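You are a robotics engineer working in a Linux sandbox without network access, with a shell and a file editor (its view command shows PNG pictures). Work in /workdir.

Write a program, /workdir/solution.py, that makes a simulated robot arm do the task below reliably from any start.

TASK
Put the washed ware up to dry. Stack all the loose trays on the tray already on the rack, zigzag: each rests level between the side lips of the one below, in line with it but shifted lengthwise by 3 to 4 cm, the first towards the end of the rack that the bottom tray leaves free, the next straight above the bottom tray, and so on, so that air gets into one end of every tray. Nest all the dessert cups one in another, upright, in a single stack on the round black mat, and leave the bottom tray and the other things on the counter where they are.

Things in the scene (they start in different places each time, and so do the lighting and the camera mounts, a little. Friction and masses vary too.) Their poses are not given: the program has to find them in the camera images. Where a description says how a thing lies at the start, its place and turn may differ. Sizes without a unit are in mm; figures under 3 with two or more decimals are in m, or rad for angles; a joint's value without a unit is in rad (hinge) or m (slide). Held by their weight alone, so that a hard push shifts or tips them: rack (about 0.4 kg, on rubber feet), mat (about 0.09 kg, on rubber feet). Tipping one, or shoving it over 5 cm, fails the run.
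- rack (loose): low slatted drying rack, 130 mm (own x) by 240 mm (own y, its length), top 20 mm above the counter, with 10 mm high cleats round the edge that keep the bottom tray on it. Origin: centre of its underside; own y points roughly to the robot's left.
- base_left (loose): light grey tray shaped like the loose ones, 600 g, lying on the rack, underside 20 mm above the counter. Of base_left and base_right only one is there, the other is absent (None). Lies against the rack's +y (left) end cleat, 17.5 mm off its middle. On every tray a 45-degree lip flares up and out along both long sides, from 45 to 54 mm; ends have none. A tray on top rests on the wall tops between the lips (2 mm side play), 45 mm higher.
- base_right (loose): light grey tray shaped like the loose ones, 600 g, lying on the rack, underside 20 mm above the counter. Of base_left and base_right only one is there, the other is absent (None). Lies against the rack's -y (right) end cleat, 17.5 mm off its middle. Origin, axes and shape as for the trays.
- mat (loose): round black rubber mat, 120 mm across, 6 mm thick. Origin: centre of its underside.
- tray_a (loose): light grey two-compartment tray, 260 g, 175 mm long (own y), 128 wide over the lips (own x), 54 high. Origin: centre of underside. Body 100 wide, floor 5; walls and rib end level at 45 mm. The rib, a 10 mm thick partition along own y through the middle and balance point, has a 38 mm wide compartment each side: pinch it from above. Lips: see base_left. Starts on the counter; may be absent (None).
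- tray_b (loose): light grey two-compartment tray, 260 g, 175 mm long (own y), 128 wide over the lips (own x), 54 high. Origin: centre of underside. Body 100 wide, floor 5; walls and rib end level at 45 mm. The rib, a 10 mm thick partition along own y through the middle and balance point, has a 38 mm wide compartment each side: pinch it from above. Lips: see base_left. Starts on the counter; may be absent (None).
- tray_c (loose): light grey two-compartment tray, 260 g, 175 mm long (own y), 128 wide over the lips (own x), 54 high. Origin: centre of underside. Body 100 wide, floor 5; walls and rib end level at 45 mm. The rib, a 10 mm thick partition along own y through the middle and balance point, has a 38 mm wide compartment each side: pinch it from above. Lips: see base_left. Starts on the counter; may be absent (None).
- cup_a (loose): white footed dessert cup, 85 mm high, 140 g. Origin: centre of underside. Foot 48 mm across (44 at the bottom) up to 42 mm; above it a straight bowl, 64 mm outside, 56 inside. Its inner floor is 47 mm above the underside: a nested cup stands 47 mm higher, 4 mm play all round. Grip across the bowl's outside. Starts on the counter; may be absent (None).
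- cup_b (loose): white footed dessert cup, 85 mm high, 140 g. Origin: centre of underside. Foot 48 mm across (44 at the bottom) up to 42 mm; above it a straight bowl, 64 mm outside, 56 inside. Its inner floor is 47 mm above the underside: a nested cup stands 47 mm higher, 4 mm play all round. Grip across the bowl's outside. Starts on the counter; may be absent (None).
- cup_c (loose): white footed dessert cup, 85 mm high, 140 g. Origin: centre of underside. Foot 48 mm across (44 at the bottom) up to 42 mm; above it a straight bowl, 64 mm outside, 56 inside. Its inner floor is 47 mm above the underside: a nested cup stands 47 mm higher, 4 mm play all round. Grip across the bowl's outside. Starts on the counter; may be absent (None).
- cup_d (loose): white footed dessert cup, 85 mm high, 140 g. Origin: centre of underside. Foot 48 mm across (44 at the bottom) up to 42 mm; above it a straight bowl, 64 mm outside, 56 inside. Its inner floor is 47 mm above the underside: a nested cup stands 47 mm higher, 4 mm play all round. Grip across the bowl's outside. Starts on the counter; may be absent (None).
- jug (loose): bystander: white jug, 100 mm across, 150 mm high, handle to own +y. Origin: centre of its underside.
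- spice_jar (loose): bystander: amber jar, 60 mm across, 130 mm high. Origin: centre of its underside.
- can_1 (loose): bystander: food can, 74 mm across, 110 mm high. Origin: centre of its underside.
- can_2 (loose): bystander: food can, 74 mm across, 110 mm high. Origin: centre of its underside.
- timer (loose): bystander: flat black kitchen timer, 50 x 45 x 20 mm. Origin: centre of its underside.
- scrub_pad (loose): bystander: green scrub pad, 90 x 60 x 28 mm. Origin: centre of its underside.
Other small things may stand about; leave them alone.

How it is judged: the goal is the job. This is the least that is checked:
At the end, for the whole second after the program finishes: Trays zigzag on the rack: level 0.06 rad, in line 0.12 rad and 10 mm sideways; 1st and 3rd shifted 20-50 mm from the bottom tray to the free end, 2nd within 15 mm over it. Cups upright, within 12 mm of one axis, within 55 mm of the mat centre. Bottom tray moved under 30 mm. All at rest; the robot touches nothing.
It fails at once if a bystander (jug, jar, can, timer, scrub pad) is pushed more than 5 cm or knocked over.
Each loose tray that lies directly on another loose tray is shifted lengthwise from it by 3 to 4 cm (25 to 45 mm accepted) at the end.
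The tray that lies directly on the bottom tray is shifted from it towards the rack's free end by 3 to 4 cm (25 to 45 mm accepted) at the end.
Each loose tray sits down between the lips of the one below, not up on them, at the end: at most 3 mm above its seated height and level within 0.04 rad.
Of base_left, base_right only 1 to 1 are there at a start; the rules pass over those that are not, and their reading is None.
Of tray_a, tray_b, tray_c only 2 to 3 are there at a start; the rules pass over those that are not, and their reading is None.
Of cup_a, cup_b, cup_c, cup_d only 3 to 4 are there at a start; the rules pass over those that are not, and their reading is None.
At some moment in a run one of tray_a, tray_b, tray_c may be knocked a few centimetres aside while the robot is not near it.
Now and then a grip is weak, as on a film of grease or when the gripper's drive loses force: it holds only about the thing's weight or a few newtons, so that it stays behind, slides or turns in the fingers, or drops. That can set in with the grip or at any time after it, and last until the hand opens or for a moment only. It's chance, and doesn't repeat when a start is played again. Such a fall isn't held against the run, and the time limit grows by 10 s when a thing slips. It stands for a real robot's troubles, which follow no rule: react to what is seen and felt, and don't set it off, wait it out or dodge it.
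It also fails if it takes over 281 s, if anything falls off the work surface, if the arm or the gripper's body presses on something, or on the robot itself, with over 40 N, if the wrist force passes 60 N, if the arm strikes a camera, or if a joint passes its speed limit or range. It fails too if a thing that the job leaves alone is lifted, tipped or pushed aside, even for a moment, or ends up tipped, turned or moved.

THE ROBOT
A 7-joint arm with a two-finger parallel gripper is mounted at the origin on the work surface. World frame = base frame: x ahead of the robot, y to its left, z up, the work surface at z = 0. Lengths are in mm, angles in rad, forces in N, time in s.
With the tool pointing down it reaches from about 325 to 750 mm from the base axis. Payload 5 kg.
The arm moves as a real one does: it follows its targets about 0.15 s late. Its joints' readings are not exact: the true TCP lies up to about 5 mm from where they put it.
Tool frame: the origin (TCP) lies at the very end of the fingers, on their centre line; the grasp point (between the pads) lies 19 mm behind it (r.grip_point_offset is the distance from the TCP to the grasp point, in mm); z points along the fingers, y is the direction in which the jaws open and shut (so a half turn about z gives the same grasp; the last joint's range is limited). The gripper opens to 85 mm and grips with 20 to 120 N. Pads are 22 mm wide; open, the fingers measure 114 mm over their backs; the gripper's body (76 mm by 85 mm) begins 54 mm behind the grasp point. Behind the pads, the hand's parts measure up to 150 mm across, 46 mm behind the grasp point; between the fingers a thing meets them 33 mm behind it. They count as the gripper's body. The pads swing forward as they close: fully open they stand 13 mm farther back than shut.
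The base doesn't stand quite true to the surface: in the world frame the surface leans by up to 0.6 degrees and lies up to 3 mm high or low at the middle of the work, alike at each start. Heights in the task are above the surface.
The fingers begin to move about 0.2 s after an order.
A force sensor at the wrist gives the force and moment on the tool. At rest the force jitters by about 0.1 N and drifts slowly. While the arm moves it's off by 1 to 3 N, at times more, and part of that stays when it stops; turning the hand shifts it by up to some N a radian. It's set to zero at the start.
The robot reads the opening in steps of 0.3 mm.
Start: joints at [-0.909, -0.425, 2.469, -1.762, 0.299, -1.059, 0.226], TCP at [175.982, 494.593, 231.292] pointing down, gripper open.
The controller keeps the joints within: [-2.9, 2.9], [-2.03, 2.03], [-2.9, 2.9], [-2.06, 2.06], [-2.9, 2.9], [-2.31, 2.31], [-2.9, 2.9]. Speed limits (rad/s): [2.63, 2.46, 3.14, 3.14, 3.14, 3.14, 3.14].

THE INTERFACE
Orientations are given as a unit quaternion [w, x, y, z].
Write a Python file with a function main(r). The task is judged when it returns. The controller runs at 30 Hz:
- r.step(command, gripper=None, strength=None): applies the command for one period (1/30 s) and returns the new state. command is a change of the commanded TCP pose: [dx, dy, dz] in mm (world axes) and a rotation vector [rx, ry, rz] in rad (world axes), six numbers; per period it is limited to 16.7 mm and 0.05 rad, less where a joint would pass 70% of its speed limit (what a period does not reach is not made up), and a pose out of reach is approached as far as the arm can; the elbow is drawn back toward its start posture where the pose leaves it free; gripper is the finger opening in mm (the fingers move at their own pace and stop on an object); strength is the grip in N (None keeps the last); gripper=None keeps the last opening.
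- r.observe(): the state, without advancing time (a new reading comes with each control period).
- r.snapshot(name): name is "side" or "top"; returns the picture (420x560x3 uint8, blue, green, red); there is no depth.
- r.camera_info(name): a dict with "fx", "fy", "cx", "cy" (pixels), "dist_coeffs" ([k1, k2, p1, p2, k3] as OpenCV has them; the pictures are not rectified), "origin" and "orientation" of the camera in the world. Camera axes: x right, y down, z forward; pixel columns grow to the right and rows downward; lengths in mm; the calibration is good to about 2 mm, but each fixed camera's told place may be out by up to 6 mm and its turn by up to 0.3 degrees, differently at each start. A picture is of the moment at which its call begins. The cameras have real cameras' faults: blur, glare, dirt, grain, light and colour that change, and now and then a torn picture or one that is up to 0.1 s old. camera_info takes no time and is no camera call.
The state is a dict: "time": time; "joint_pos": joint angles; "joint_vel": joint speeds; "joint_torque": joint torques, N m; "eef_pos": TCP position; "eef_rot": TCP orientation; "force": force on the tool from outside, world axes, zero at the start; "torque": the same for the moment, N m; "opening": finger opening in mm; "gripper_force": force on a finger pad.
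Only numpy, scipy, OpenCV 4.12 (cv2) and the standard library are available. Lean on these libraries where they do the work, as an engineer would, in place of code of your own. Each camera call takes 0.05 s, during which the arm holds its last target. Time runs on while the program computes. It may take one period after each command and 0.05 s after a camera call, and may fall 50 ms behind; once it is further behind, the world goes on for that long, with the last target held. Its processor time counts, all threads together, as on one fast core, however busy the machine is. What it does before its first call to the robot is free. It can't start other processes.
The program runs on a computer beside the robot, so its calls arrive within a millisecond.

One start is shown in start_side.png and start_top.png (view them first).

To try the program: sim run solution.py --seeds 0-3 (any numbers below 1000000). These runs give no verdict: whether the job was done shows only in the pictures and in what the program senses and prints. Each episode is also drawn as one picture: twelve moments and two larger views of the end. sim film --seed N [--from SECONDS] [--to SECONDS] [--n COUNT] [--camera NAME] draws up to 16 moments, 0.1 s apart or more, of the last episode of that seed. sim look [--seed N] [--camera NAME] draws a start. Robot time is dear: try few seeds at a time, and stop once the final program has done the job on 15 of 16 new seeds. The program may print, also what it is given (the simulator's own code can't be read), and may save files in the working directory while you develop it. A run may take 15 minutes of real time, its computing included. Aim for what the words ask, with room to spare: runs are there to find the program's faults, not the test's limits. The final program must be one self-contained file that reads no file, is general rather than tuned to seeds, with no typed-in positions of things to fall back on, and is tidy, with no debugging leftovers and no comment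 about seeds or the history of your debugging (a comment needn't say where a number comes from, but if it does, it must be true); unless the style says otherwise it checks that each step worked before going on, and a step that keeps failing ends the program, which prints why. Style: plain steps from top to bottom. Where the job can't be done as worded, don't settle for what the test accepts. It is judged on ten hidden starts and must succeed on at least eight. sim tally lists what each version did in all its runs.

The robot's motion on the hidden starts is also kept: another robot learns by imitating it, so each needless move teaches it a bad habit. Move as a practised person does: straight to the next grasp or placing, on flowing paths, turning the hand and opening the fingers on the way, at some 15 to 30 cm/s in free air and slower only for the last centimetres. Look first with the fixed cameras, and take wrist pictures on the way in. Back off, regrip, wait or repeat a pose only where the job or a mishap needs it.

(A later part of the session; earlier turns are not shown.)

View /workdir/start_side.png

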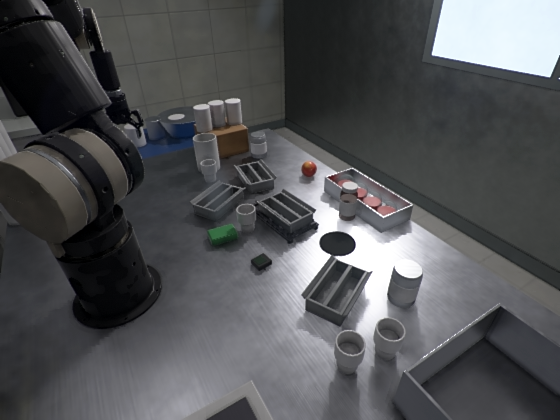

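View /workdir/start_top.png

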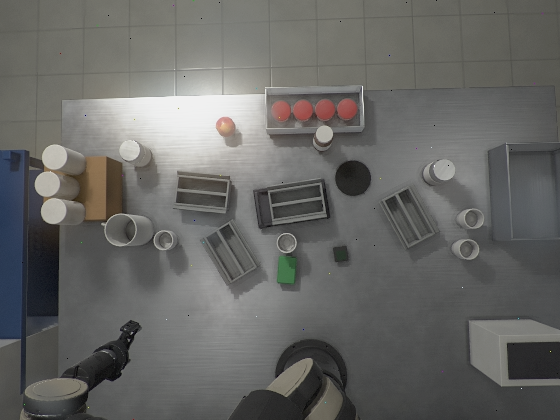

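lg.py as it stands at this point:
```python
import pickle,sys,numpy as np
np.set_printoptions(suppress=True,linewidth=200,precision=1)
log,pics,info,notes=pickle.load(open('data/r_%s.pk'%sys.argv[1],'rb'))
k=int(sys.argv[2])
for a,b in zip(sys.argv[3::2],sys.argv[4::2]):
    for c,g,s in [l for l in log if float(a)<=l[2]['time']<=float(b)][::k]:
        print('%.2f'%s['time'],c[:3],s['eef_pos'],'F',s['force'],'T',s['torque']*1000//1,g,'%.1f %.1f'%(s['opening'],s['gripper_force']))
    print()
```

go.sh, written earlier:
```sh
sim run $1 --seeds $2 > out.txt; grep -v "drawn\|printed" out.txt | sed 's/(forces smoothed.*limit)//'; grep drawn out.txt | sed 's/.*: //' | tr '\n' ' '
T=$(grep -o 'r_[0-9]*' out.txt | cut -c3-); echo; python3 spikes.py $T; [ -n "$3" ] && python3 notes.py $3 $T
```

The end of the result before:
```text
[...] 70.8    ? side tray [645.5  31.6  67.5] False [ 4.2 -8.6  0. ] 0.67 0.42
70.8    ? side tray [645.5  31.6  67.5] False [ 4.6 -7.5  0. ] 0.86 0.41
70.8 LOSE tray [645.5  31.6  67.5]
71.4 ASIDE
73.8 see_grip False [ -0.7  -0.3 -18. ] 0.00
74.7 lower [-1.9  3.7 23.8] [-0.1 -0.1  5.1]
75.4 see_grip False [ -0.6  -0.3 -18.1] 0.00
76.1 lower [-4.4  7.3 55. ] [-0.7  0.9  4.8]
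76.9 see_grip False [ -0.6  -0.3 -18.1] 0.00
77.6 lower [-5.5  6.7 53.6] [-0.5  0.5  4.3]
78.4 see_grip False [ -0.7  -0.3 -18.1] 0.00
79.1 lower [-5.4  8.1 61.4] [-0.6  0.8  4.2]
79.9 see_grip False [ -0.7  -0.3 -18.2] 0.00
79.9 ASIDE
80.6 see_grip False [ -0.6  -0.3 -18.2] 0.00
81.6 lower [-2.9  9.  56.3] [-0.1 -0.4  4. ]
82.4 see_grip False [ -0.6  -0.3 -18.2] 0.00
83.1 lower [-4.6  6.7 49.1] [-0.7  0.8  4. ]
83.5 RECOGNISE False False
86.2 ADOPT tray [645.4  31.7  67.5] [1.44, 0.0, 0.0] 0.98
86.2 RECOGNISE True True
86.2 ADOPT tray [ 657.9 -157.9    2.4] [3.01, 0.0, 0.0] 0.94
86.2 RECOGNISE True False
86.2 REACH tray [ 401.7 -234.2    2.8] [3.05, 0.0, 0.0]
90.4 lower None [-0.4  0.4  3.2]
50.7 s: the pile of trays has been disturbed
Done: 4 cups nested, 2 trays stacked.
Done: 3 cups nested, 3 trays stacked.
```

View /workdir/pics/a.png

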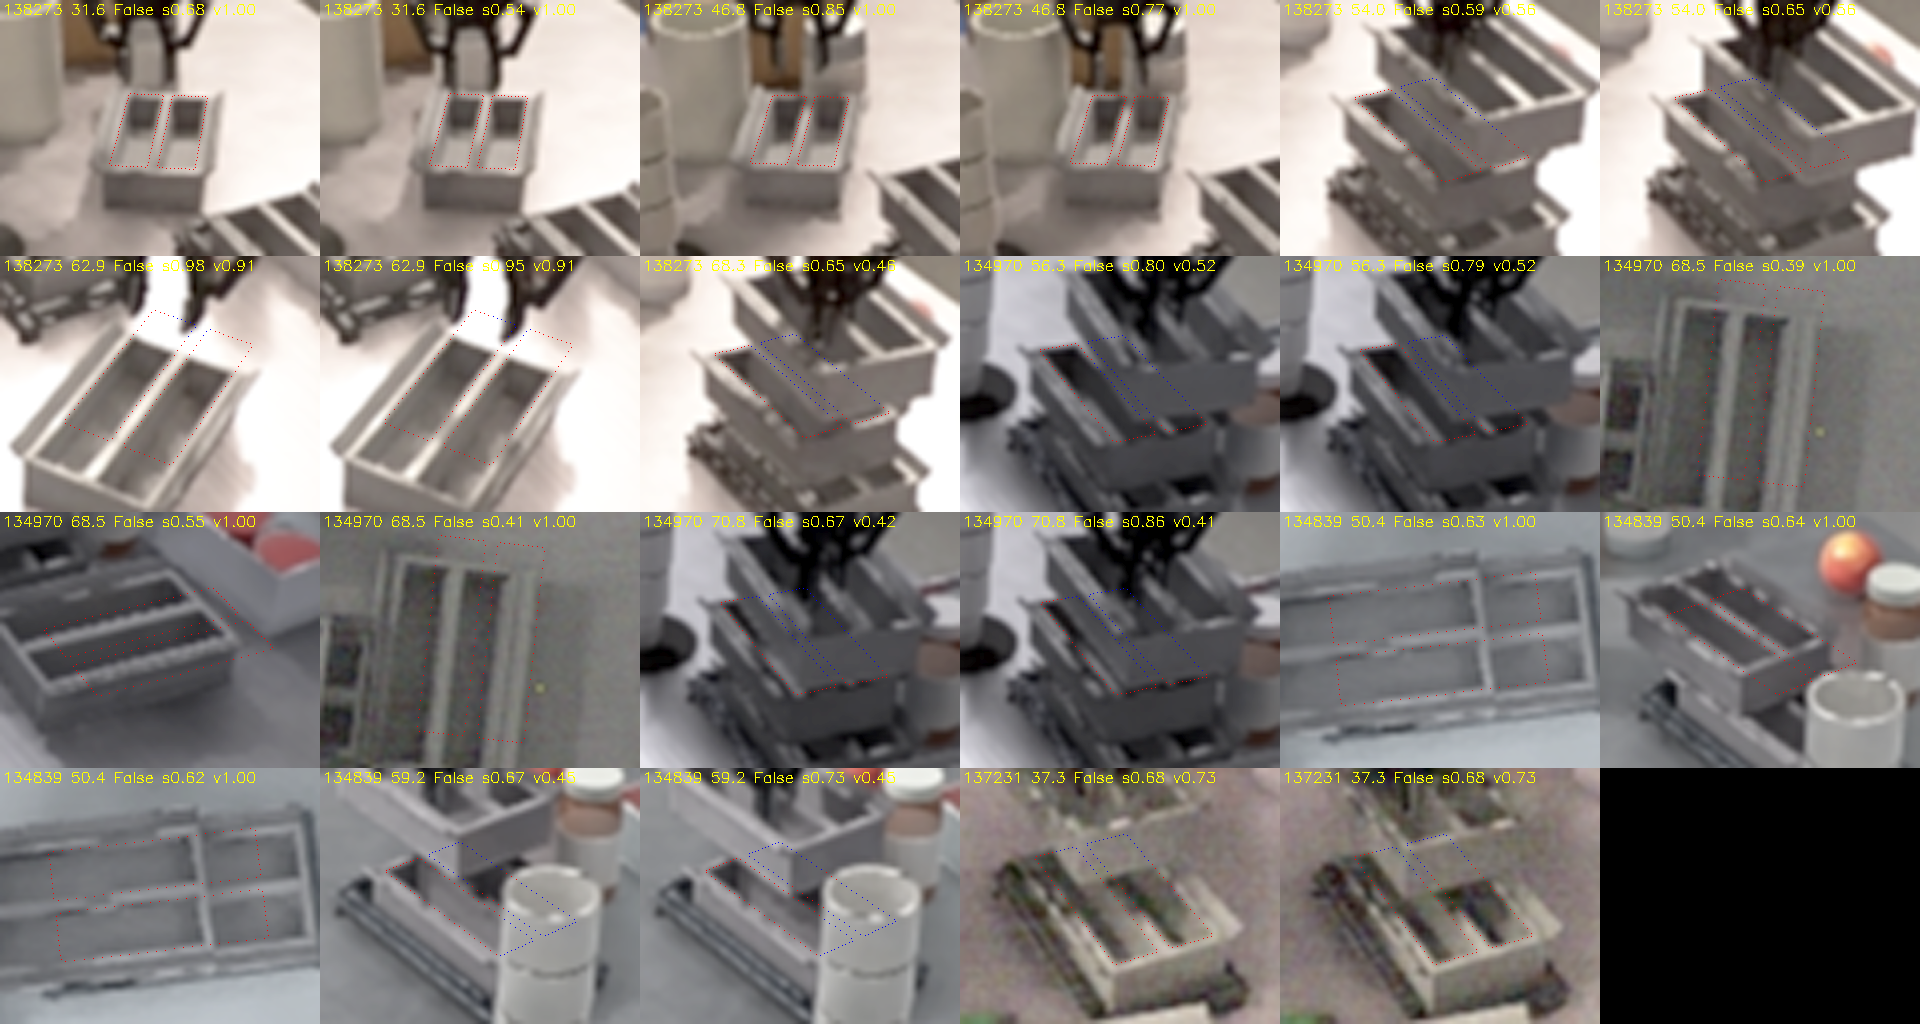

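```bash
cd /workdir; python3 lg.py 134970 3 67.8 69.3 74 75 | cut -c1-150;  python3 lg.py 134970 1 75.9 76.5; python3 lg.py 134970 8 69.3 74 | cut -c1-150; sim film --seed 2 --from 68 --to 76 --n 16 --camera side
```

View /workdir/pics/part_7_2.png

```text
67.83 [ 0.  -0.  -1.2] [ 397.7 -241.    31.3] F [-0.3 -0.3 -0.5] T [-5. -3. -4.] 33 32.9 0.0
67.92 [ 0.  -0.  -0.8] [ 397.6 -240.9   27.2] F [0.3 0.3 0.1] T [-3. -5.  3.] 33 32.9 0.0
68.03 [ 0.  -0.  -0.5] [ 397.6 -240.9   24. ] F [-0.1 -0.  -0. ] T [-1. -7.  2.] 33 32.9 0.0
68.12 [ 0.  -0.  -0.1] [ 397.7 -240.9   21.9] F [-0.1 -0.3  0.3] T [-6. -1. -4.] 33 32.9 0.0
68.22 [ 0. -0.  0.] [ 397.9 -241.1   21. ] F [-0.  -0.2  0.1] T [-4.  0. -7.] 0 32.9 0.0
68.38 [ 0. -0. -0.] [ 398.1 -241.4   20.9] F [-0.1 -0.3 -0. ] T [-12.  -3.  -5.] 0 27.0 0.0
68.47 [ 0. -0. -0.] [ 398.2 -241.5   20.9] F [-0.1 -0.2  0. ] T [-5.  0.  0.] 0 12.3 0.0
68.78 [-0.  -0.   0.3] [ 398.2 -241.6   20.9] F [0.2 1.4 9.2] T [-58.  26. -10.] 0 9.7 21.3
68.88 [-0.   0.   1.6] [ 398.2 -241.6   21. ] F [-0.6 -0.5  2.8] T [-290.  202.   -3.] 0 9.7 20.0
68.97 [0.  0.  3.7] [ 397.4 -240.9   22.2] F [-0.1 -0.5 -1.6] T [-113.   24.  -15.] 0 9.7 19.0
69.08 [0.2 0.  5.7] [ 395.9 -239.    27.6] F [-0.1 -0.5 -3.3] T [-2. -4.  5.] 0 9.7 22.2
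69.17 [0.9 0.9 6. ] [ 394.4 -237.9   39.7] F [-0.4  0.4 -3.7] T [ 8. 26. -7.] 0 9.7 22.2
69.28 [2.5 2.5 4.8] [ 395.5 -238.1   57.8] F [-1.  -0.4 -1.7] T [-31.  36.  -2.] 0 9.7 22.2

74.03 [-0.1  0.  -2.2] [ 404.1 -237.3   54.4] F [-0.1 -0.1 -2. ] T [ -1. -22.   0.] 0 9.7 22.2
74.12 [-0.1  0.  -2.1] [ 403.9 -238.2   48.7] F [ 0.  -0.7 -1.9] T [-21.  -7.   0.] 0 9.7 22.2
74.22 [-0.1  0.1 -1.6] [ 403.2 -238.    41.8] F [-0.1 -0.1 -2.4] T [-11.  -1.  -6.] 0 9.7 22.2
74.33 [-0.  -0.  -1.1] [ 402.5 -236.6   34.9] F [-0.3  0.3 -2.5] T [ -8. -14.  -6.] 0 9.7 22.2
74.42 [ 0.  -0.1 -0.7] [ 402.  -235.7   29.7] F [ 0.2 -0.4 -2.5] T [-3. -2.  7.] 0 9.7 22.2
74.53 [ 0.  -0.1 -0.4] [ 402.1 -236.    26.9] F [-0.4 -0.2 -2.6] T [-3. -4. -5.] 0 9.7 22.2
74.62 [ 0.  -0.  -0.3] [ 402.4 -236.9   26. ] F [-0.7  1.   4.3] T [-91. 303. -38.] 0 9.7 23.4
74.72 [-0.   0.   0.4] [ 402.7 -237.6   25.8] F [-1.1  4.3 24.1] T [556. 364. -14.] 0 9.7 26.1
74.83 [-0.  0.  1.] [ 402.9 -237.6   26.3] F [-0.2 -0.1 -1.3] T [-77. 123.   1.] 0 9.7 22.5
74.92 [-0.  0.  1.] [ 402.3 -236.9   27.7] F [-0.7  0.1 -2.4] T [-16.  12. -16.] 0 9.7 22.2

75.91 [ 0.1  0.1 -0.8] [ 404.2 -235.1   31.8] F [ 0.1 -0.5 -2.1] T [-9. -4. -6.] 0 9.7 22.2
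75.94 [ 0.1  0.1 -0.7] [ 404.2 -234.7   30.5] F [-0.4 -0.4 -2.1] T [-13.  -7.  -2.] 0 9.7 22.2
75.97 [ 0.1  0.  -0.6] [ 404.1 -234.4   29.2] F [-0.7 -1.1 -2.3] T [ -5. -13.  -7.] 0 9.7 22.2
76.01 [ 0.1 -0.  -0.5] [ 404.1 -234.    28. ] F [-0.2 -0.2 -2.1] T [-3. -2. -7.] 0 9.7 22.2
76.04 [ 0.1 -0.  -0.4] [ 404.1 -233.7   27. ] F [ 0.2 -0.2 -2.5] T [ -1. -11. -15.] 0 9.7 22.2
76.08 [ 0.1 -0.  -0.4] [ 404.1 -233.5   26.1] F [-0.9  1.3  1.3] T [ 58. 115.  -7.] 0 9.7 22.8
76.11 [-0.7  1.1  0.9] [ 404.2 -233.6   25.6] F [-4.7  7.  52.8] T [1080.  976.  -13.] 0 9.7 30.5
76.14 [ 0.  -0.1  0.3] [ 404.4 -233.8   25.3] F [-5.2  5.4 48.9] T [ 774. 1046.  -12.] 0 9.7 30.2
76.17 [ 0.  -0.1  0.5] [ 404.5 -234.    25.3] F [-4.4  7.1 46.8] T [1072.  880.    3.] 0 9.7 29.8
76.21 [ 0.  -0.   0.7] [ 404.6 -234.    25.4] F [-2.   3.  18.4] T [377. 368. -11.] 0 9.7 25.7
76.24 [ 0.  -0.   0.9] [ 404.6 -234.    25.5] F [-0.  -0.3 -1.1] T [-105.   67.    0.] 0 9.7 22.9
76.28 [-0.   0.   1.1] [ 404.5 -233.8   25.7] F [-0.7 -0.2 -2.4] T [-11.  28.  -9.] 0 9.7 22.7
76.31 [-0.   0.   1.2] [ 404.6 -233.6   26.1] F [-0.2 -0.1 -2.3] T [-12.  10.  -8.] 0 9.7 22.7
76.34 [-0.   0.   1.1] [ 404.7 -233.5   26.6] F [-0.1 -0.2 -2.7] T [-25. -20.  -3.] 0 9.7 22.7
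76.38 [-0. -0.  1.] [ 404.5 -233.3   27.4] F [-0.2 -0.4 -2.6] T [-10. -14.  -9.] 0 9.7 22.7
76.41 [-0.  -0.   0.9] [ 404.4 -233.1   28.3] F [-0.1  0.1 -2.1] T [ 1. 10. -8.] 0 9.7 22.7
76.44 [-0.  -0.   0.9] [ 404.4 -233.    29.5] F [-0.2  0.2 -2.5] T [  6.   4. -10.] 0 9.7 22.7
76.47 [-0.  -0.   0.8] [ 404.6 -233.    30.8] F [-0.3  0.2 -2.3] T [ 8.  1. -1.] 0 9.7 22.7

69.31 [3.2 3.  4.5] [ 397.  -238.1   64.4] F [-1.6 -0.3 -2.1] T [-49.  43. -14.] 0 9.7 22.2
69.58 [5.8 5.5 4.9] [ 424.1 -216.6  105.9] F [-0.7 -0.2 -2.6] T [-41.  31.  -2.] 0 9.7 22.2
69.84 [5.9 5.7 4.2] [ 469.3 -171.9  142.6] F [ 0.5 -0.6 -3.4] T [-17. -14.  -4.] 0 9.7 22.2
70.11 [6.4 6.2 0.6] [ 518.1 -126.6  173.9] F [-0.8  0.2 -1.9] T [-4. -6. -3.] 0 9.7 22.2
70.38 [5.8 5.6 0.5] [568.3 -77.8 179.1] F [-0.5  0.1 -1. ] T [ 6. -6.  1.] 0 9.7 22.2
70.64 [ 2.9  2.8 -0.2] [611.9 -33.4 180. ] F [ 0.4 -0.8 -3. ] T [ 32. -51.  -3.] 0 9.7 22.2
71.11 [ 0.7  0.6 -1.2] [639.5  -7.2 173.9] F [-0.5 -0.1 -2.9] T [16. 15. -4.] 0 9.7 22.2
71.38 [-0.   0.2 -0.3] [645.1  -4.1 171.2] F [-0.1 -0.1 -2.4] T [  1. -17.   0.] 0 9.7 22.2
71.64 [-0.  -0.2  3.2] [644.5  -0.6 166.2] F [-0.3 -0.1 -2.7] T [ 9.  8. -1.] 0 9.7 22.2
71.91 [-2.4 -2.4  1.3] [643.8  -3.2 190.9] F [ 0.2  0.7 -2.4] T [ 17. -41.  -3.] 0 9.7 22.2
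72.17 [-5.8 -5.6 -1.5] [623.3 -22.6 202. ] F [ 0.9  0.2 -0.9] T [ 47. -49.   2.] 0 9.7 22.2
72.44 [-6.3 -6.  -1.7] [578.4 -68.5 191.4] F [ 0.7  0.5 -0.3] T [-8. -1. -5.] 0 9.7 22.2
72.71 [-4.4 -4.3 -2.5] [ 528.9 -118.4  178.8] F [ 0.2 -0.6 -1.6] T [-22.  35.   3.] 0 9.7 22.2
72.97 [-3.6 -3.5 -3.1] [ 493.3 -154.   160.3] F [ 0.1 -0.4 -2.3] T [-6.  7. -8.] 0 9.7 22.2
73.24 [-4.9 -4.7 -4.2] [ 463.4 -182.   133.5] F [-0.2  0.2 -1.8] T [ 13. -12.  -6.] 0 9.7 22.2
73.51 [-2.7 -2.7 -3.6] [ 427.  -217.8  103.5] F [-0.7  0.1 -1.3] T [-39.  42.  -5.] 0 9.7 22.2
73.78 [-0.2 -0.2 -2.6] [ 406.3 -236.5   73.4] F [-0.2 -1.1 -2.2] T [-26.  41.   1.] 0 9.7 22.2

picture: /workdir/pics/part_7_2.png
```

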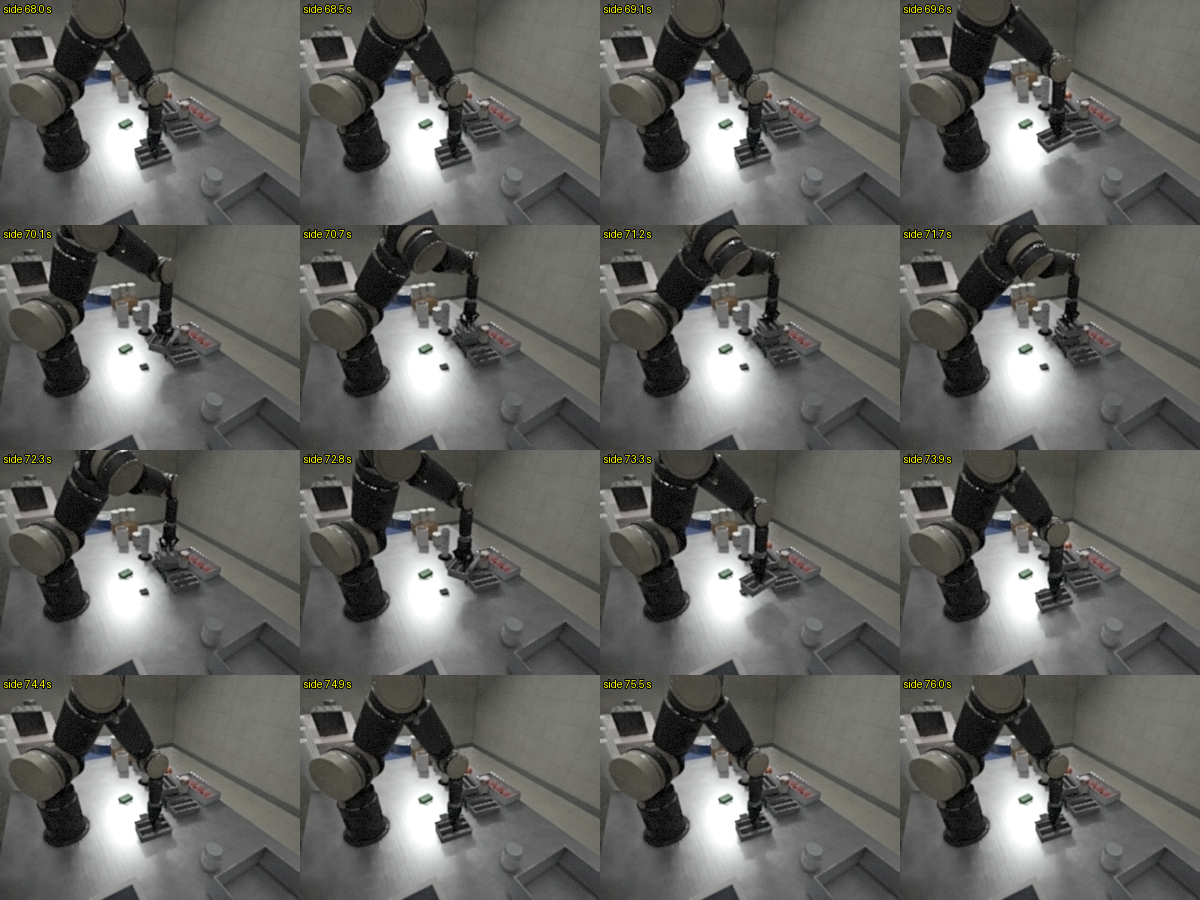

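```bash
cd /workdir && cat -n solution.py | sed -n 1,480p
```

```bash
cd /workdir && cat -n solution.py | sed -n 481,1000p
```

```bash
cd /workdir && for f in go.sh dev.py replay.py rec.py lg.py notes.py spikes.py off.py surr.py; do echo "=== $f"; cat $f; done; ls data | head -80; sim tally
```

```text
     1	"""Nest the dessert cups on the mat, then stack the trays zigzag on the rack.
     2	
     3	Things are found by fitting their edges to the two cameras' pictures. Every sighting and every grip also goes into one
     4	least-squares estimate of the cameras' and joints' errors, so the aim improves as the job goes on.
     5	
     6	Units are mm, rad, N and s. A pose is (x, y, z, yaw, tilt about x, tilt about y).
     7	"""
     8	from collections import deque
     9	from dataclasses import dataclass, field, replace
    10	from itertools import product
    11	
    12	import cv2
    13	import numpy as np
    14	from scipy import fft, ndimage
    15	from scipy.spatial.transform import Rotation
    16	
    17	cv2.setNumThreads(1)
    18	
    19	DT = 1 / 30
    20	AHEAD, LEFT, UP = np.eye(3)
    21	
    22	# Round things: (radius, bottom, top) of each section, and the radius of the bore.
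    23	ROUND = {
    24	    'cup': ([(23, 0, 42), (32, 42, 85)], 28),
    25	    'can': ([(37, 0, 17), (37, 17, 78), (35.5, 78, 110)], 0),
    26	    'jug': ([(50, 0, 150)], 46),
    27	    'jar': ([(30, 0, 20), (30, 20, 80), (30, 80, 105), (27, 112, 130)], 0),
    28	    'mat': ([(60, 0, 6)], 0),
    29	}
    30	HEIGHT = {'tray': 54, **{kind: sections[-1][2] for kind, (sections, _) in ROUND.items()}}
    31	MARK = {'tray': 45, 'cup': 65}          # height of the point that a picture pins down
    32	SURE = {'tray': .68, 'cup': .4}         # edge score from which a thing counts as seen
    33	GRIP_HEIGHT = {'tray': 18, 'cup': 45}   # TCP above the underside
    34	GRIP_WIDTH = {'tray': 10, 'cup': 64}
    35	OPENING = {'tray': 33, 'cup': 85}
    36	PITCH = {'tray': 45, 'cup': 47, 'mat': 6}   # how much higher the next thing stands on it
    37	RACK_TOP = 20
    38	ZIGZAG = 35
    39	GRIP_FORCE = 20     # light, so that a thing gives way in the fingers before the stiff arm presses hard
    40	CLEARANCE = 30      # kept above whatever the hand or its load passes over
    41	SENSOR = 152        # force sensor above the TCP
    42	
    43	
    44	class Failure(Exception):
    45	    """The job cannot go on."""
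    46	
    47	
    48	class Mishap(Exception):
    49	    """A step went wrong and can be tried again."""
    50	
    51	
    52	# ---------------------------------------------------------------- geometry
    53	
    54	def surface(p):
    55	    """Height of the counter, which leans a little in the robot's frame."""
    56	    return 1.7 + 0.0043 * (p[0] - 550) - 0.0015 * p[1]
    57	
    58	
    59	def heading(angle):
    60	    return np.array([np.cos(angle), np.sin(angle), 0.])
    61	
    62	
    63	def azimuth(p):
    64	    return np.arctan2(p[1], p[0])
    65	
    66	
    67	def unit(v):
    68	    return v / np.linalg.norm(v, axis=-1, keepdims=True)
    69	
    70	
    71	def gap(a, b):
    72	    """Horizontal distance."""
    73	    return np.linalg.norm(a[..., :2] - b[..., :2], axis=-1)
    74	
    75	
    76	def half_turns(angle):
    77	    """The angle brought within +-pi/2: trays and grasps are the same after a half turn."""
    78	    return (angle + np.pi / 2) % np.pi - np.pi / 2
    79	
    80	
    81	def level(pos, yaw=0.):
    82	    return np.r_[pos, yaw, 0., 0.]
    83	
    84	
    85	def shifted(pose, by):
    86	    return pose + np.r_[by, 0., 0., 0.]
    87	
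    88	
    89	def rotation(pose):
    90	    zero = 0 * pose[..., :1]
    91	    return (Rotation.from_rotvec(np.concatenate([pose[..., 4:], zero], -1))
    92	            * Rotation.from_rotvec(np.concatenate([zero, zero, pose[..., 3:4]], -1)))
    93	
    94	
    95	def pose_of(pos, turn, near_yaw):
    96	    axis = turn.apply(UP)
    97	    tilt = np.cross(UP, axis) / np.sinc(np.arccos(np.clip(axis[2], -1, 1)) / np.pi)
    98	    yaw = (Rotation.from_rotvec(-tilt) * turn).as_rotvec()[2]
    99	    return np.r_[pos, near_yaw + (yaw - near_yaw + np.pi) % (2 * np.pi) - np.pi, tilt[:2]]
   100	
   101	
   102	def slab(half_x, half_y, z):
   103	    """Points over a level rectangle."""
   104	    return np.array(list(product(np.linspace(-half_x, half_x, int(half_x / 14) + 2),
   105	                                 np.linspace(-half_y, half_y, int(half_y / 14) + 2), [z])))
   106	
   107	
   108	def hand_points(opening):
   109	    """The undersides of fingers, knuckles and body. In the hand's frame z is up and the jaws move along y."""
   110	    return np.vstack([slab(13, opening / 2 + 15, 0), slab(19, 62 + opening * .15, 50), slab(30, 43, 70)])
   111	
   112	
   113	@dataclass(eq=False)
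   114	class Thing:
   115	    kind: str
   116	    pose: np.ndarray    # of the centre of the underside; a tray's length lies along its yaw
   117	    score: float = 0.   # how well its edges fitted a picture
   118	    shown: float = 0.   # share of its edges that were not hidden
   119	    label: object = field(default_factory=object)   # the same for all sightings of one thing
   120	
   121	    @property
   122	    def pos(self):
   123	        return self.pose[:3]
   124	
   125	    @property
   126	    def axes(self):
   127	        return rotation(self.pose).as_matrix()
   128	
   129	    @property
   130	    def mark(self):
   131	        return self.pos + self.axes[:, 2] * MARK.get(self.kind, HEIGHT[self.kind])
   132	
   133	    @property
   134	    def tilt(self):
   135	        return np.linalg.norm(self.pose[4:])
   136	
   137	    @property
   138	    def radius(self):
   139	        return 88 if self.kind == 'tray' else max(radius for radius, _, _ in ROUND[self.kind][0])
   140	
   141	    @property
   142	    def top(self):
   143	        return self.pos[2] + HEIGHT[self.kind] * np.cos(self.tilt) + self.radius * np.sin(self.tilt)
   144	
   145	    def moved(self, by, rotvec=np.zeros(3)):
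   146	        """A copy, turned about its mark and shifted."""
   147	        turn = Rotation.from_rotvec(rotvec)
   148	        pos = self.mark + turn.apply(self.pos - self.mark) + by
   149	        return replace(self, pose=pose_of(pos, turn * rotation(self.pose), self.pose[3]))
   150	
   151	    def underside(self):
   152	        if self.kind == 'tray':
   153	            return np.vstack([slab(88, 50, 0), slab(88, 64, 45)])
   154	        return np.vstack([arc(radius, z, 0)[::3, :3] for radius, z, _ in ROUND[self.kind][0]])
   155	
   156	    def distance(self, points):
   157	        """Horizontal distance from the points to the outline."""
   158	        centre = self.pos + self.axes[:, 2] * HEIGHT[self.kind] / 2
   159	        if self.kind != 'tray':
   160	            return gap(points, centre) - self.radius - 20 * np.sin(self.tilt)
   161	        d = points - centre
   162	        along, across = np.abs(d @ heading(self.pose[3])), np.abs(d @ heading(self.pose[3] + np.pi / 2))
   163	        return np.hypot(np.maximum(along - 88, 0), np.maximum(across - 64, 0))
   164	
   165	    def contains(self, points):
   166	        x, y, z = np.moveaxis((points - self.pos) @ self.axes, -1, 0)
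   167	        if self.kind == 'tray':
   168	            lip = (z > 40) & (z < 56) & (np.abs(np.abs(y) - 57) < 7)
   169	            return (np.abs(x) < 90) & (lip | (z > 0) & (z < 47) & (np.abs(y) < 52))
   170	        return np.any([(x * x + y * y < (r - 1) ** 2) & (z > z0) & (z < z1) for r, z0, z1 in ROUND[self.kind][0]], 0)
   171	
   172	
   173	# ---------------------------------------------------------------- edge models
   174	# An edge is a row: point (3), tangent (3), sign (+1 brighter to its left, -1 to its right, 0 either).
   175	
   176	def line(a, b, sign, spacing=6.):
   177	    a, b = np.array(a, float), np.array(b, float)
   178	    n = max(2, int(np.linalg.norm(b - a) / spacing))
   179	    return np.c_[a + np.outer((np.arange(n) + .5) / n, b - a), np.tile(unit(b - a), (n, 1)), np.full(n, sign)]
   180	
   181	
   182	def arc(radius, z, sign, start=0., span=2 * np.pi):
   183	    n = max(3, int(radius * span / 5))
   184	    angles = start + (np.arange(n) + .5) / n * span
   185	    c, s, zero = np.cos(angles), np.sin(angles), np.zeros(n)
   186	    return np.c_[radius * c, radius * s, zero + z, -s, c, zero, zero + sign]
   187	
   188	
   189	def placed(edges, pose):
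   190	    m = rotation(pose).as_matrix()
   191	    return np.c_[edges[:, :3] @ m.T + pose[:3], edges[:, 3:6] @ m.T, edges[:, 6]]
   192	
   193	
   194	def compartment(y0, y1):
   195	    corners = [(-80.5, y0, 45), (80.5, y0, 45), (80.5, y1, 45), (-80.5, y1, 45)]
   196	    return np.vstack([line(corners[i - 1], corners[i], -1, 7 if i % 2 else 3.5) for i in range(4)])
   197	
   198	
   199	TRAY_EDGES = np.vstack([compartment(5, 43), compartment(-43, -5)])
   200	# The dark rack as it shows round the bottom tray, with its free end towards +x.
   201	RACK_EDGES = np.vstack([line((137, -60, 8), (137, 60, 8), -1), line((-103, 60, 8), (-103, -60, 8), -1),
   202	                        line((100, -65, 5), (135, -65, 5), -1, 3), line((135, 65, 5), (100, 65, 5), -1, 3)])
   203	
   204	
   205	def edges_of(thing, eye):
   206	    """The thing's edges that face the point eye."""
   207	    if thing.kind == 'tray':
   208	        return placed(TRAY_EDGES, thing.pose)
   209	    sections, bore = ROUND[thing.kind]
   210	    own_eye = (eye - thing.pos) @ thing.axes
   211	    bearing, distance = azimuth(own_eye), np.hypot(*own_eye[:2])
   212	    radius, _, top = sections[-1]
   213	    edges = [arc(radius + .5, top, 0)] + [arc(bore - 1, top, -1)] * (bore > 0)
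   214	    for radius, z0, z1 in sections * bool(distance > 150):
   215	        half = np.arccos(radius / distance)
   216	        edges.append(arc(radius, z0, 0, bearing - half, 2 * half))
   217	        for side in (-half, half):
   218	            foot = radius * heading(bearing + side)
   219	            edges.append(line(foot + z0 * UP, foot + z1 * UP, 0, 5 * np.linalg.norm(own_eye) / distance))
   220	    edges = placed(np.vstack(edges), thing.pose)
   221	    return edges[~thing.contains(edges[:, None, :3] + np.arange(4, 100, 6.)[:, None] * unit(eye - thing.pos)).any(1)]
   222	
   223	
   224	# ---------------------------------------------------------------- pictures
   225	
   226	CELL = 3.
   227	GRID = np.stack(np.meshgrid(np.arange(150, 870, CELL), np.arange(-720, 720, CELL), [0.], indexing='ij'), -1)[:, :, 0]
   228	WORK_AREA = (GRID[..., 0] > 220) & (GRID[..., 0] < 830) & (np.abs(GRID[..., 1]) < 690)
   229	
   230	
   231	def kernel(edges, power=1):
   232	    """Spectrum of level edges on the grid; with power 2 it ignores which side is brighter."""
   233	    image = np.zeros(GRID.shape[:2], np.complex64)
   234	    normal = (1j * (edges[:, 3] + 1j * edges[:, 4]) * edges[:, 6]) ** power / len(edges)
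   235	    cell, part = np.divmod(edges[:, :2] / CELL, 1)
   236	    for corner in np.ndindex(2, 2):
   237	        np.add.at(image, tuple((cell.astype(int) + corner).T), normal * np.abs(1 - part - corner).prod(1))
   238	    return np.conj(fft.fft2(image))
   239	
   240	
   241	YAWS = np.arange(48) * np.pi / 48
   242	TRAY_KERNELS = np.array([kernel(placed(TRAY_EDGES, level(np.zeros(3), yaw))) for yaw in YAWS])
   243	RIM_KERNELS = {
   244	    'cup': (kernel(np.vstack([arc(27, 0, -1), arc(33, 0, 1)])), 1),
   245	    'jug': (kernel(np.vstack([arc(45, 0, -1), arc(51, 0, 1)])), 1),
   246	    'can': (kernel(arc(36, 0, 1), 2), 2),
   247	    'jar': (kernel(arc(27, 0, 1), 2), 2),
   248	    'mat': (kernel(arc(60, 0, -1)), 1),
   249	}
   250	
   251	
   252	class View:
   253	    """A picture, with the camera that took it and what is known to stand in its way."""
   254	
   255	    def __init__(self, name, info, frames, correction, balls, things):
   256	        self.name, self.correction, self.balls, self.things = name, correction, balls, things
   257	        self.eye = info['origin'] - correction[:3]
   258	        self.axes = (Rotation.from_rotvec(-correction[3:] / 1000)
   259	                     * Rotation.from_quat(info['orientation'], scalar_first=True)).as_matrix()
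   260	        self.focal, self.centre = np.array([info['fx'], info['fy']]), np.array([info['cx'], info['cy']])
   261	        self.distortion = info['dist_coeffs']
   262	        greys = [cv2.cvtColor(frame, cv2.COLOR_BGR2GRAY) for frame in frames]
   263	        grey = greys[0] if len(greys) == 1 else np.sort(greys, axis=0)[len(greys) // 2]
   264	        around = np.array([[1, 1, 1], [1, 0, 1], [1, 1, 1]], np.uint8)
   265	        grey = np.clip(grey, cv2.subtract(cv2.erode(grey, around), 8), cv2.add(cv2.dilate(grey, around), 8))
   266	        self.log = cv2.log(grey.astype(np.float32) + 25)
   267	        self.gradient = cv2.merge([cv2.Scharr(self.log, -1, *d, scale=1 / 32) for d in ((1, 0), (0, 1))])
   268	
   269	    def project(self, points):
   270	        c = (points - self.eye) @ self.axes
   271	        x = c[..., :2] / c[..., 2:]
   272	        r2 = (x * x).sum(-1, keepdims=True)
   273	        k1, k2, p1, p2, k3 = self.distortion
   274	        p = np.array([p2, p1])
   275	        return (x * (1 + r2 * (k1 + r2 * (k2 + r2 * k3)) + 2 * (x @ p)[..., None]) + p * r2) * self.focal + self.centre
   276	
   277	    def image_plane(self, point):
   278	        """The level and the upright direction across the line of sight to a point."""
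   279	        sideways = heading(azimuth(point - self.eye) + np.pi / 2)
   280	        return np.array([sideways, np.cross(unit(point - self.eye), sideways)])
   281	
   282	    def sees(self, points, owner):
   283	        """Which points of the owner are not behind the arm or another thing."""
   284	        lengths = np.linalg.norm(points - self.eye, axis=1, keepdims=True)
   285	        rays, centres = (points - self.eye) / lengths, self.balls[:, :3] - self.eye
   286	        along = np.minimum(rays @ centres.T, lengths)
   287	        clear = ((centres ** 2).sum(1) - 2 * along * (rays @ centres.T) + along ** 2 > self.balls[:, 3] ** 2).all(1)
   288	        sight = points[:, None] - rays[:, None] * np.geomspace(4, 330, 36)[:, None]
   289	        for other in self.things:
   290	            if other.label is not owner.label and gap(sight[::8], other.pos).min() < other.radius + 50:
   291	                clear &= ~other.contains(sight).any(1)
   292	        return clear
   293	
   294	    def scorer(self, edges, motions=()):
   295	        """A function that scores the edges for many small shifts along the motions at once."""
   296	        points, sign = edges[:, :3], edges[:, 6].astype(np.float32)
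   297	        pixels = self.project(points)
   298	        tx, ty = unit(self.project(points + edges[:, 3:6]) - pixels).T.astype(np.float32)
   299	        flow = np.array([self.project(points + motion) - pixels for motion in motions]).reshape(-1, pixels.size)
   300	
   301	        def scores(shifts, faint):
   302	            at = (pixels.ravel() + shifts @ flow).astype(np.float32).reshape(len(shifts), -1, 2)
   303	            mode = cv2.INTER_CUBIC if len(shifts) < 100 else cv2.INTER_LINEAR
   304	            gx, gy = cv2.split(cv2.remap(self.gradient, at, None, mode))
   305	            across, along = gx * ty - gy * tx, gx * tx + gy * ty
   306	            match = across * sign + (np.abs(across) - np.abs(along)) * (sign == 0)
   307	            return (match / np.sqrt(gx * gx + gy * gy + faint ** 2)).mean(1)
   308	        return scores
   309	
   310	    def correlate(self, height, kernels, power=1):
   311	        """How well level edges at this height fit at each place of the grid."""
   312	        pixels = cv2.resize(self.project(GRID[1::3, 1::3] + height * UP).astype(np.float32), None, fx=3, fy=3)
   313	        plan = cv2.remap(self.log, pixels, None, cv2.INTER_CUBIC, borderMode=cv2.BORDER_REPLICATE)
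   314	        g = (cv2.Scharr(plan, -1, 0, 1) + 1j * cv2.Scharr(plan, -1, 1, 0)) / 32
   315	        g = (g / np.sqrt(np.abs(g) ** 2 + .02 ** 2)) ** power
   316	        return fft.ifft2(fft.fft2(g.astype(np.complex64)) * kernels).real
   317	
   318	
   319	def fit(views, thing, slides, turns=()):
   320	    """The thing as the views show it, sought along (direction, reach) and about (axis, reach).
   321	
   322	    Its score and the share shown are 0 if it is hidden in one of the views.
   323	    """
   324	    lever, scorers, shown = 70, [], 1.
   325	    for view in views:
   326	        edges = edges_of(thing, view.eye)
   327	        visible = view.sees(edges[:, :3], thing)
   328	        if visible.sum() < 20:
   329	            return replace(thing, score=0., shown=0.)
   330	        edges, shown = edges[visible], min(shown, visible.mean())
   331	        scorers.append(view.scorer(edges, [direction for direction, _ in slides]
   332	                                   + [np.cross(axis / lever, edges[:, :3] - thing.mark) for axis, _ in turns]))
   333	
   334	    def best_of(centre, steps, faint):
   335	        shifts = centre + np.stack(np.meshgrid(*steps), -1).reshape(-1, len(steps))
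   336	        return shifts[sum(scorer(shifts, faint) for scorer in scorers).argmax()]
   337	
   338	    reaches = [reach for _, reach in slides] + [reach * lever for _, reach in turns]
   339	    best = best_of(0, [np.linspace(-reach, reach, 2 * round(reach / 2.3) + 1) for reach in reaches], .03)
   340	    for step in (1.2, .8, .5, .25):
   341	        best = best_of(best, [(-step, 0, step)] * len(best), .1)
   342	    seen = thing.moved(sum(k * direction for k, (direction, _) in zip(best, slides)),
   343	                       sum((k * axis / lever for k, (axis, _) in zip(best[len(slides):], turns)), np.zeros(3)))
   344	    return replace(seen, score=np.mean([scorer(best[None], .015) for scorer in scorers]), shown=shown)
   345	
   346	
   347	def fit_level(view, thing, reach=8, along=None):
   348	    """The thing as the view shows it, at the height it is thought to have."""
   349	    yaw = thing.pose[3]
   350	    return fit([view], thing, [(heading(yaw), along or reach), (heading(yaw + np.pi / 2), reach)],
   351	               [(UP, .035)] * (thing.kind == 'tray'))
   352	
   353	
   354	def sight_line(view, thing):
   355	    """The move along the line of sight that raises the thing by one millimetre."""
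   356	    return (view.eye - thing.mark) / (view.eye - thing.mark)[2]
   357	
   358	
   359	def peaks(kind, scores, count, height=0.):
   360	    """Things standing at the best places of a score map, or of a stack of maps, one for each yaw."""
   361	    layers = scores.reshape(-1, *WORK_AREA.shape)
   362	    best, found, n = layers.max(0) * WORK_AREA, [], 20 if kind == 'tray' else 13
   363	    for _ in range(count):
   364	        i, j = np.unravel_index(best.argmax(), best.shape)
   365	        pos = GRID[i, j] + (surface(GRID[i, j]) + height) * UP
   366	        found.append(Thing(kind, level(pos, YAWS[layers[:, i, j].argmax()]), best[i, j]))
   367	        best[max(i - n, 0):i + n, max(j - n, 0):j + n] = -1
   368	    return found
   369	
   370	
   371	def find_level_trays(view):
   372	    guesses = peaks('tray', view.correlate(48, TRAY_KERNELS), 6)
   373	    trays = [fit_level(view, guess) for guess in guesses if guess.score > .4]
   374	    return [tray for tray in trays if tray.score > .8 and tray.shown > .45]
   375	
   376	
   377	def find_stray_tray(top, side):
   378	    """The clearest tray that is not yet known, at any height and lying askew, or None."""
   379	    guesses = [fit_level(top, guess) for height in (15, 70, 125)
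   380	               for guess in peaks('tray', top.correlate(height + 48, TRAY_KERNELS), 7, height) if guess.score > .33]
   381	    known = [top.project(thing.mark) for thing in top.things if thing.kind == 'tray']
   382	    trays, tried = [], []
   383	    for guess in sorted(guesses, key=lambda g: -g.score):
   384	        pixel = top.project(guess.mark)
   385	        if guess.shown > .4 and all(gap(pixel, p) > 12 for p in tried) and (
   386	                guess.pos[2] > 60 or all(gap(pixel, p) > 2 for p in known)):
   387	            tried.append(pixel)
   388	            tray = fit_askew(top, side, guess)
   389	            if tray.score > .72 and all(np.linalg.norm(tray.pos - other.pos) > 30 for other in top.things):
   390	                trays.append(tray)
   391	            if len(tried) == 4 or trays and trays[-1].score > .85:
   392	                break
   393	    best = max(trays, key=lambda tray: tray.score, default=None)
   394	    return replace(best, pose=level(best.pos, best.pose[3])) if best and best.tilt < .07 else best
   395	
   396	
   397	def fit_askew(top, side, guess):
   398	    """The full pose of a tray that the top picture shows roughly as the guess."""
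   399	    along, across, _ = guess.axes.T
   400	    ray = sight_line(top, guess)
   401	    above = [fit([top], guess.moved(0, pitch * across + roll * along), [(along, 14), (across, 5)], [(UP, .035)])
   402	             for pitch, roll in product(np.arange(-4, 5) * .2, np.arange(-2, 3) * .24)]
   403	    both = []
   404	    for tray in sorted(above, key=lambda t: -t.score)[:20]:
   405	        for height in (30, 100):
   406	            seen = fit([side], tray.moved(ray * (height - tray.pos[2])), [(ray, 36)], [(across, .1), (along, .12)])
   407	            both.append(replace(seen, score=seen.score * min(1, 2 * seen.shown) + tray.score))
   408	    freedom = [(along, 2.3), (across, 2.3), (ray, 2.3)], [(along, .035), (across, .035), (UP, .035)]
   409	    best = max((fit([top, side], tray, *freedom) for tray in sorted(both, key=lambda t: -t.score)[:4]),
   410	               key=lambda t: t.score)
   411	    return fit([top, side], best, *freedom)
   412	
   413	
   414	def find_round(kind, top, side, count):
   415	    """Candidates for an upright round thing, scored in both pictures."""
   416	    scores = top.correlate(HEIGHT[kind], *RIM_KERNELS[kind])
   417	    if kind == 'cup':
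   418	        scores = (scores + ndimage.maximum_filter(side.correlate(HEIGHT[kind], *RIM_KERNELS[kind]), 9)) / 2
   419	    found = []
   420	    for guess in peaks(kind, scores, count):
   421	        above = fit_level(top, guess, 6)
   422	        found.append(replace(above, score=(2 * guess.score + above.score + fit_level(side, above, 16).score) / 4))
   423	    return found
   424	
   425	
   426	def stereo_height(thing, top, side):
   427	    """How far above the counter a thing found in the top picture stands."""
   428	    guess = thing.moved(10 * sight_line(top, thing))
   429	    seen = fit_level(side, guess, 28)
   430	    apart = (sight_line(top, guess) - sight_line(side, seen))[:2]
   431	    return 10 + apart @ (seen.pos - guess.pos)[:2] / (apart @ apart)
   432	
   433	
   434	def read_scene(top, side):
   435	    """The bottom tray, with its yaw towards the rack's free end, and all the other things."""
   436	    things = find_level_trays(top)
   437	    if not 3 <= len(things) <= 4:
   438	        raise Failure(f'found {len(things)} trays, not 3 or 4')
   439	    base = things.pop(np.argmax([stereo_height(tray, top, side) for tray in things]))
   440	    base = fit_level(top, base.moved(RACK_TOP * sight_line(top, base)))
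   441	    base.pose = max(base.pose, base.pose + [0, 0, 0, np.pi, 0, 0],
   442	                    key=lambda pose: top.scorer(placed(RACK_EDGES, pose))(np.zeros((1, 0)), .05)[0])
   443	
   444	    # Round things look alike from above, so each place goes to the kind that fits it best.
   445	    wanted = {'mat': 1, 'jug': 1, 'cup': 4, 'can': 2, 'jar': 1}
   446	    handicap = {'mat': .1, 'jug': -.2, 'cup': -.08, 'can': 0, 'jar': .15}
   447	    least = {'mat': .7, 'jug': .33, 'cup': .52, 'can': .35, 'jar': .35}
   448	    candidates = [thing for kind, n in wanted.items() for thing in find_round(kind, top, side, 2 * n + 3)]
   449	    for thing in sorted(candidates, key=lambda t: handicap[t.kind] - t.score):
   450	        free = all(other.distance(thing.pos) > 22 for other in things + [base])
   451	        if free and wanted[thing.kind] and thing.score > least[thing.kind]:
   452	            wanted[thing.kind] -= 1
   453	            things.append(thing)
   454	    if wanted['mat'] or wanted['cup'] > 1:
   455	        raise Failure('could not find the mat and at least three cups')
   456	    return base, things
   457	
   458	
   459	# ---------------------------------------------------------------- calibration
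   460	
   461	class Calibration:
   462	    """Least squares for the errors of both cameras and of the joints, and for the places of the ware.
   463	
   464	    A point is a pair: a constant, and a dict from unknowns to the matrices that they are multiplied by.
   465	    """
   466	
   467	    def __init__(self):
   468	        self.columns, self.equations, self.solution = {}, [], np.zeros(0)
   469	        self.places, self.sightings = {}, set()
   470	        for camera in ('top', 'side'):
   471	            self.unknown(np.zeros(6), [3, 3, 3, 2.5, 2.5, 2.5], camera)     # shift in mm, turn in mrad
   472	        self.unknown(np.zeros(7), [.0025] * 7, 'joints')
   473	
   474	    def __getitem__(self, key):
   475	        return self.solution[self.columns[key]]
   476	
   477	    def unknown(self, guess, spread, key=None):
   478	        key, n = key or len(self.columns), len(self.solution)
   479	        self.columns[key] = slice(n, n + len(guess))
   480	        self.solution = np.r_[self.solution, guess]
```

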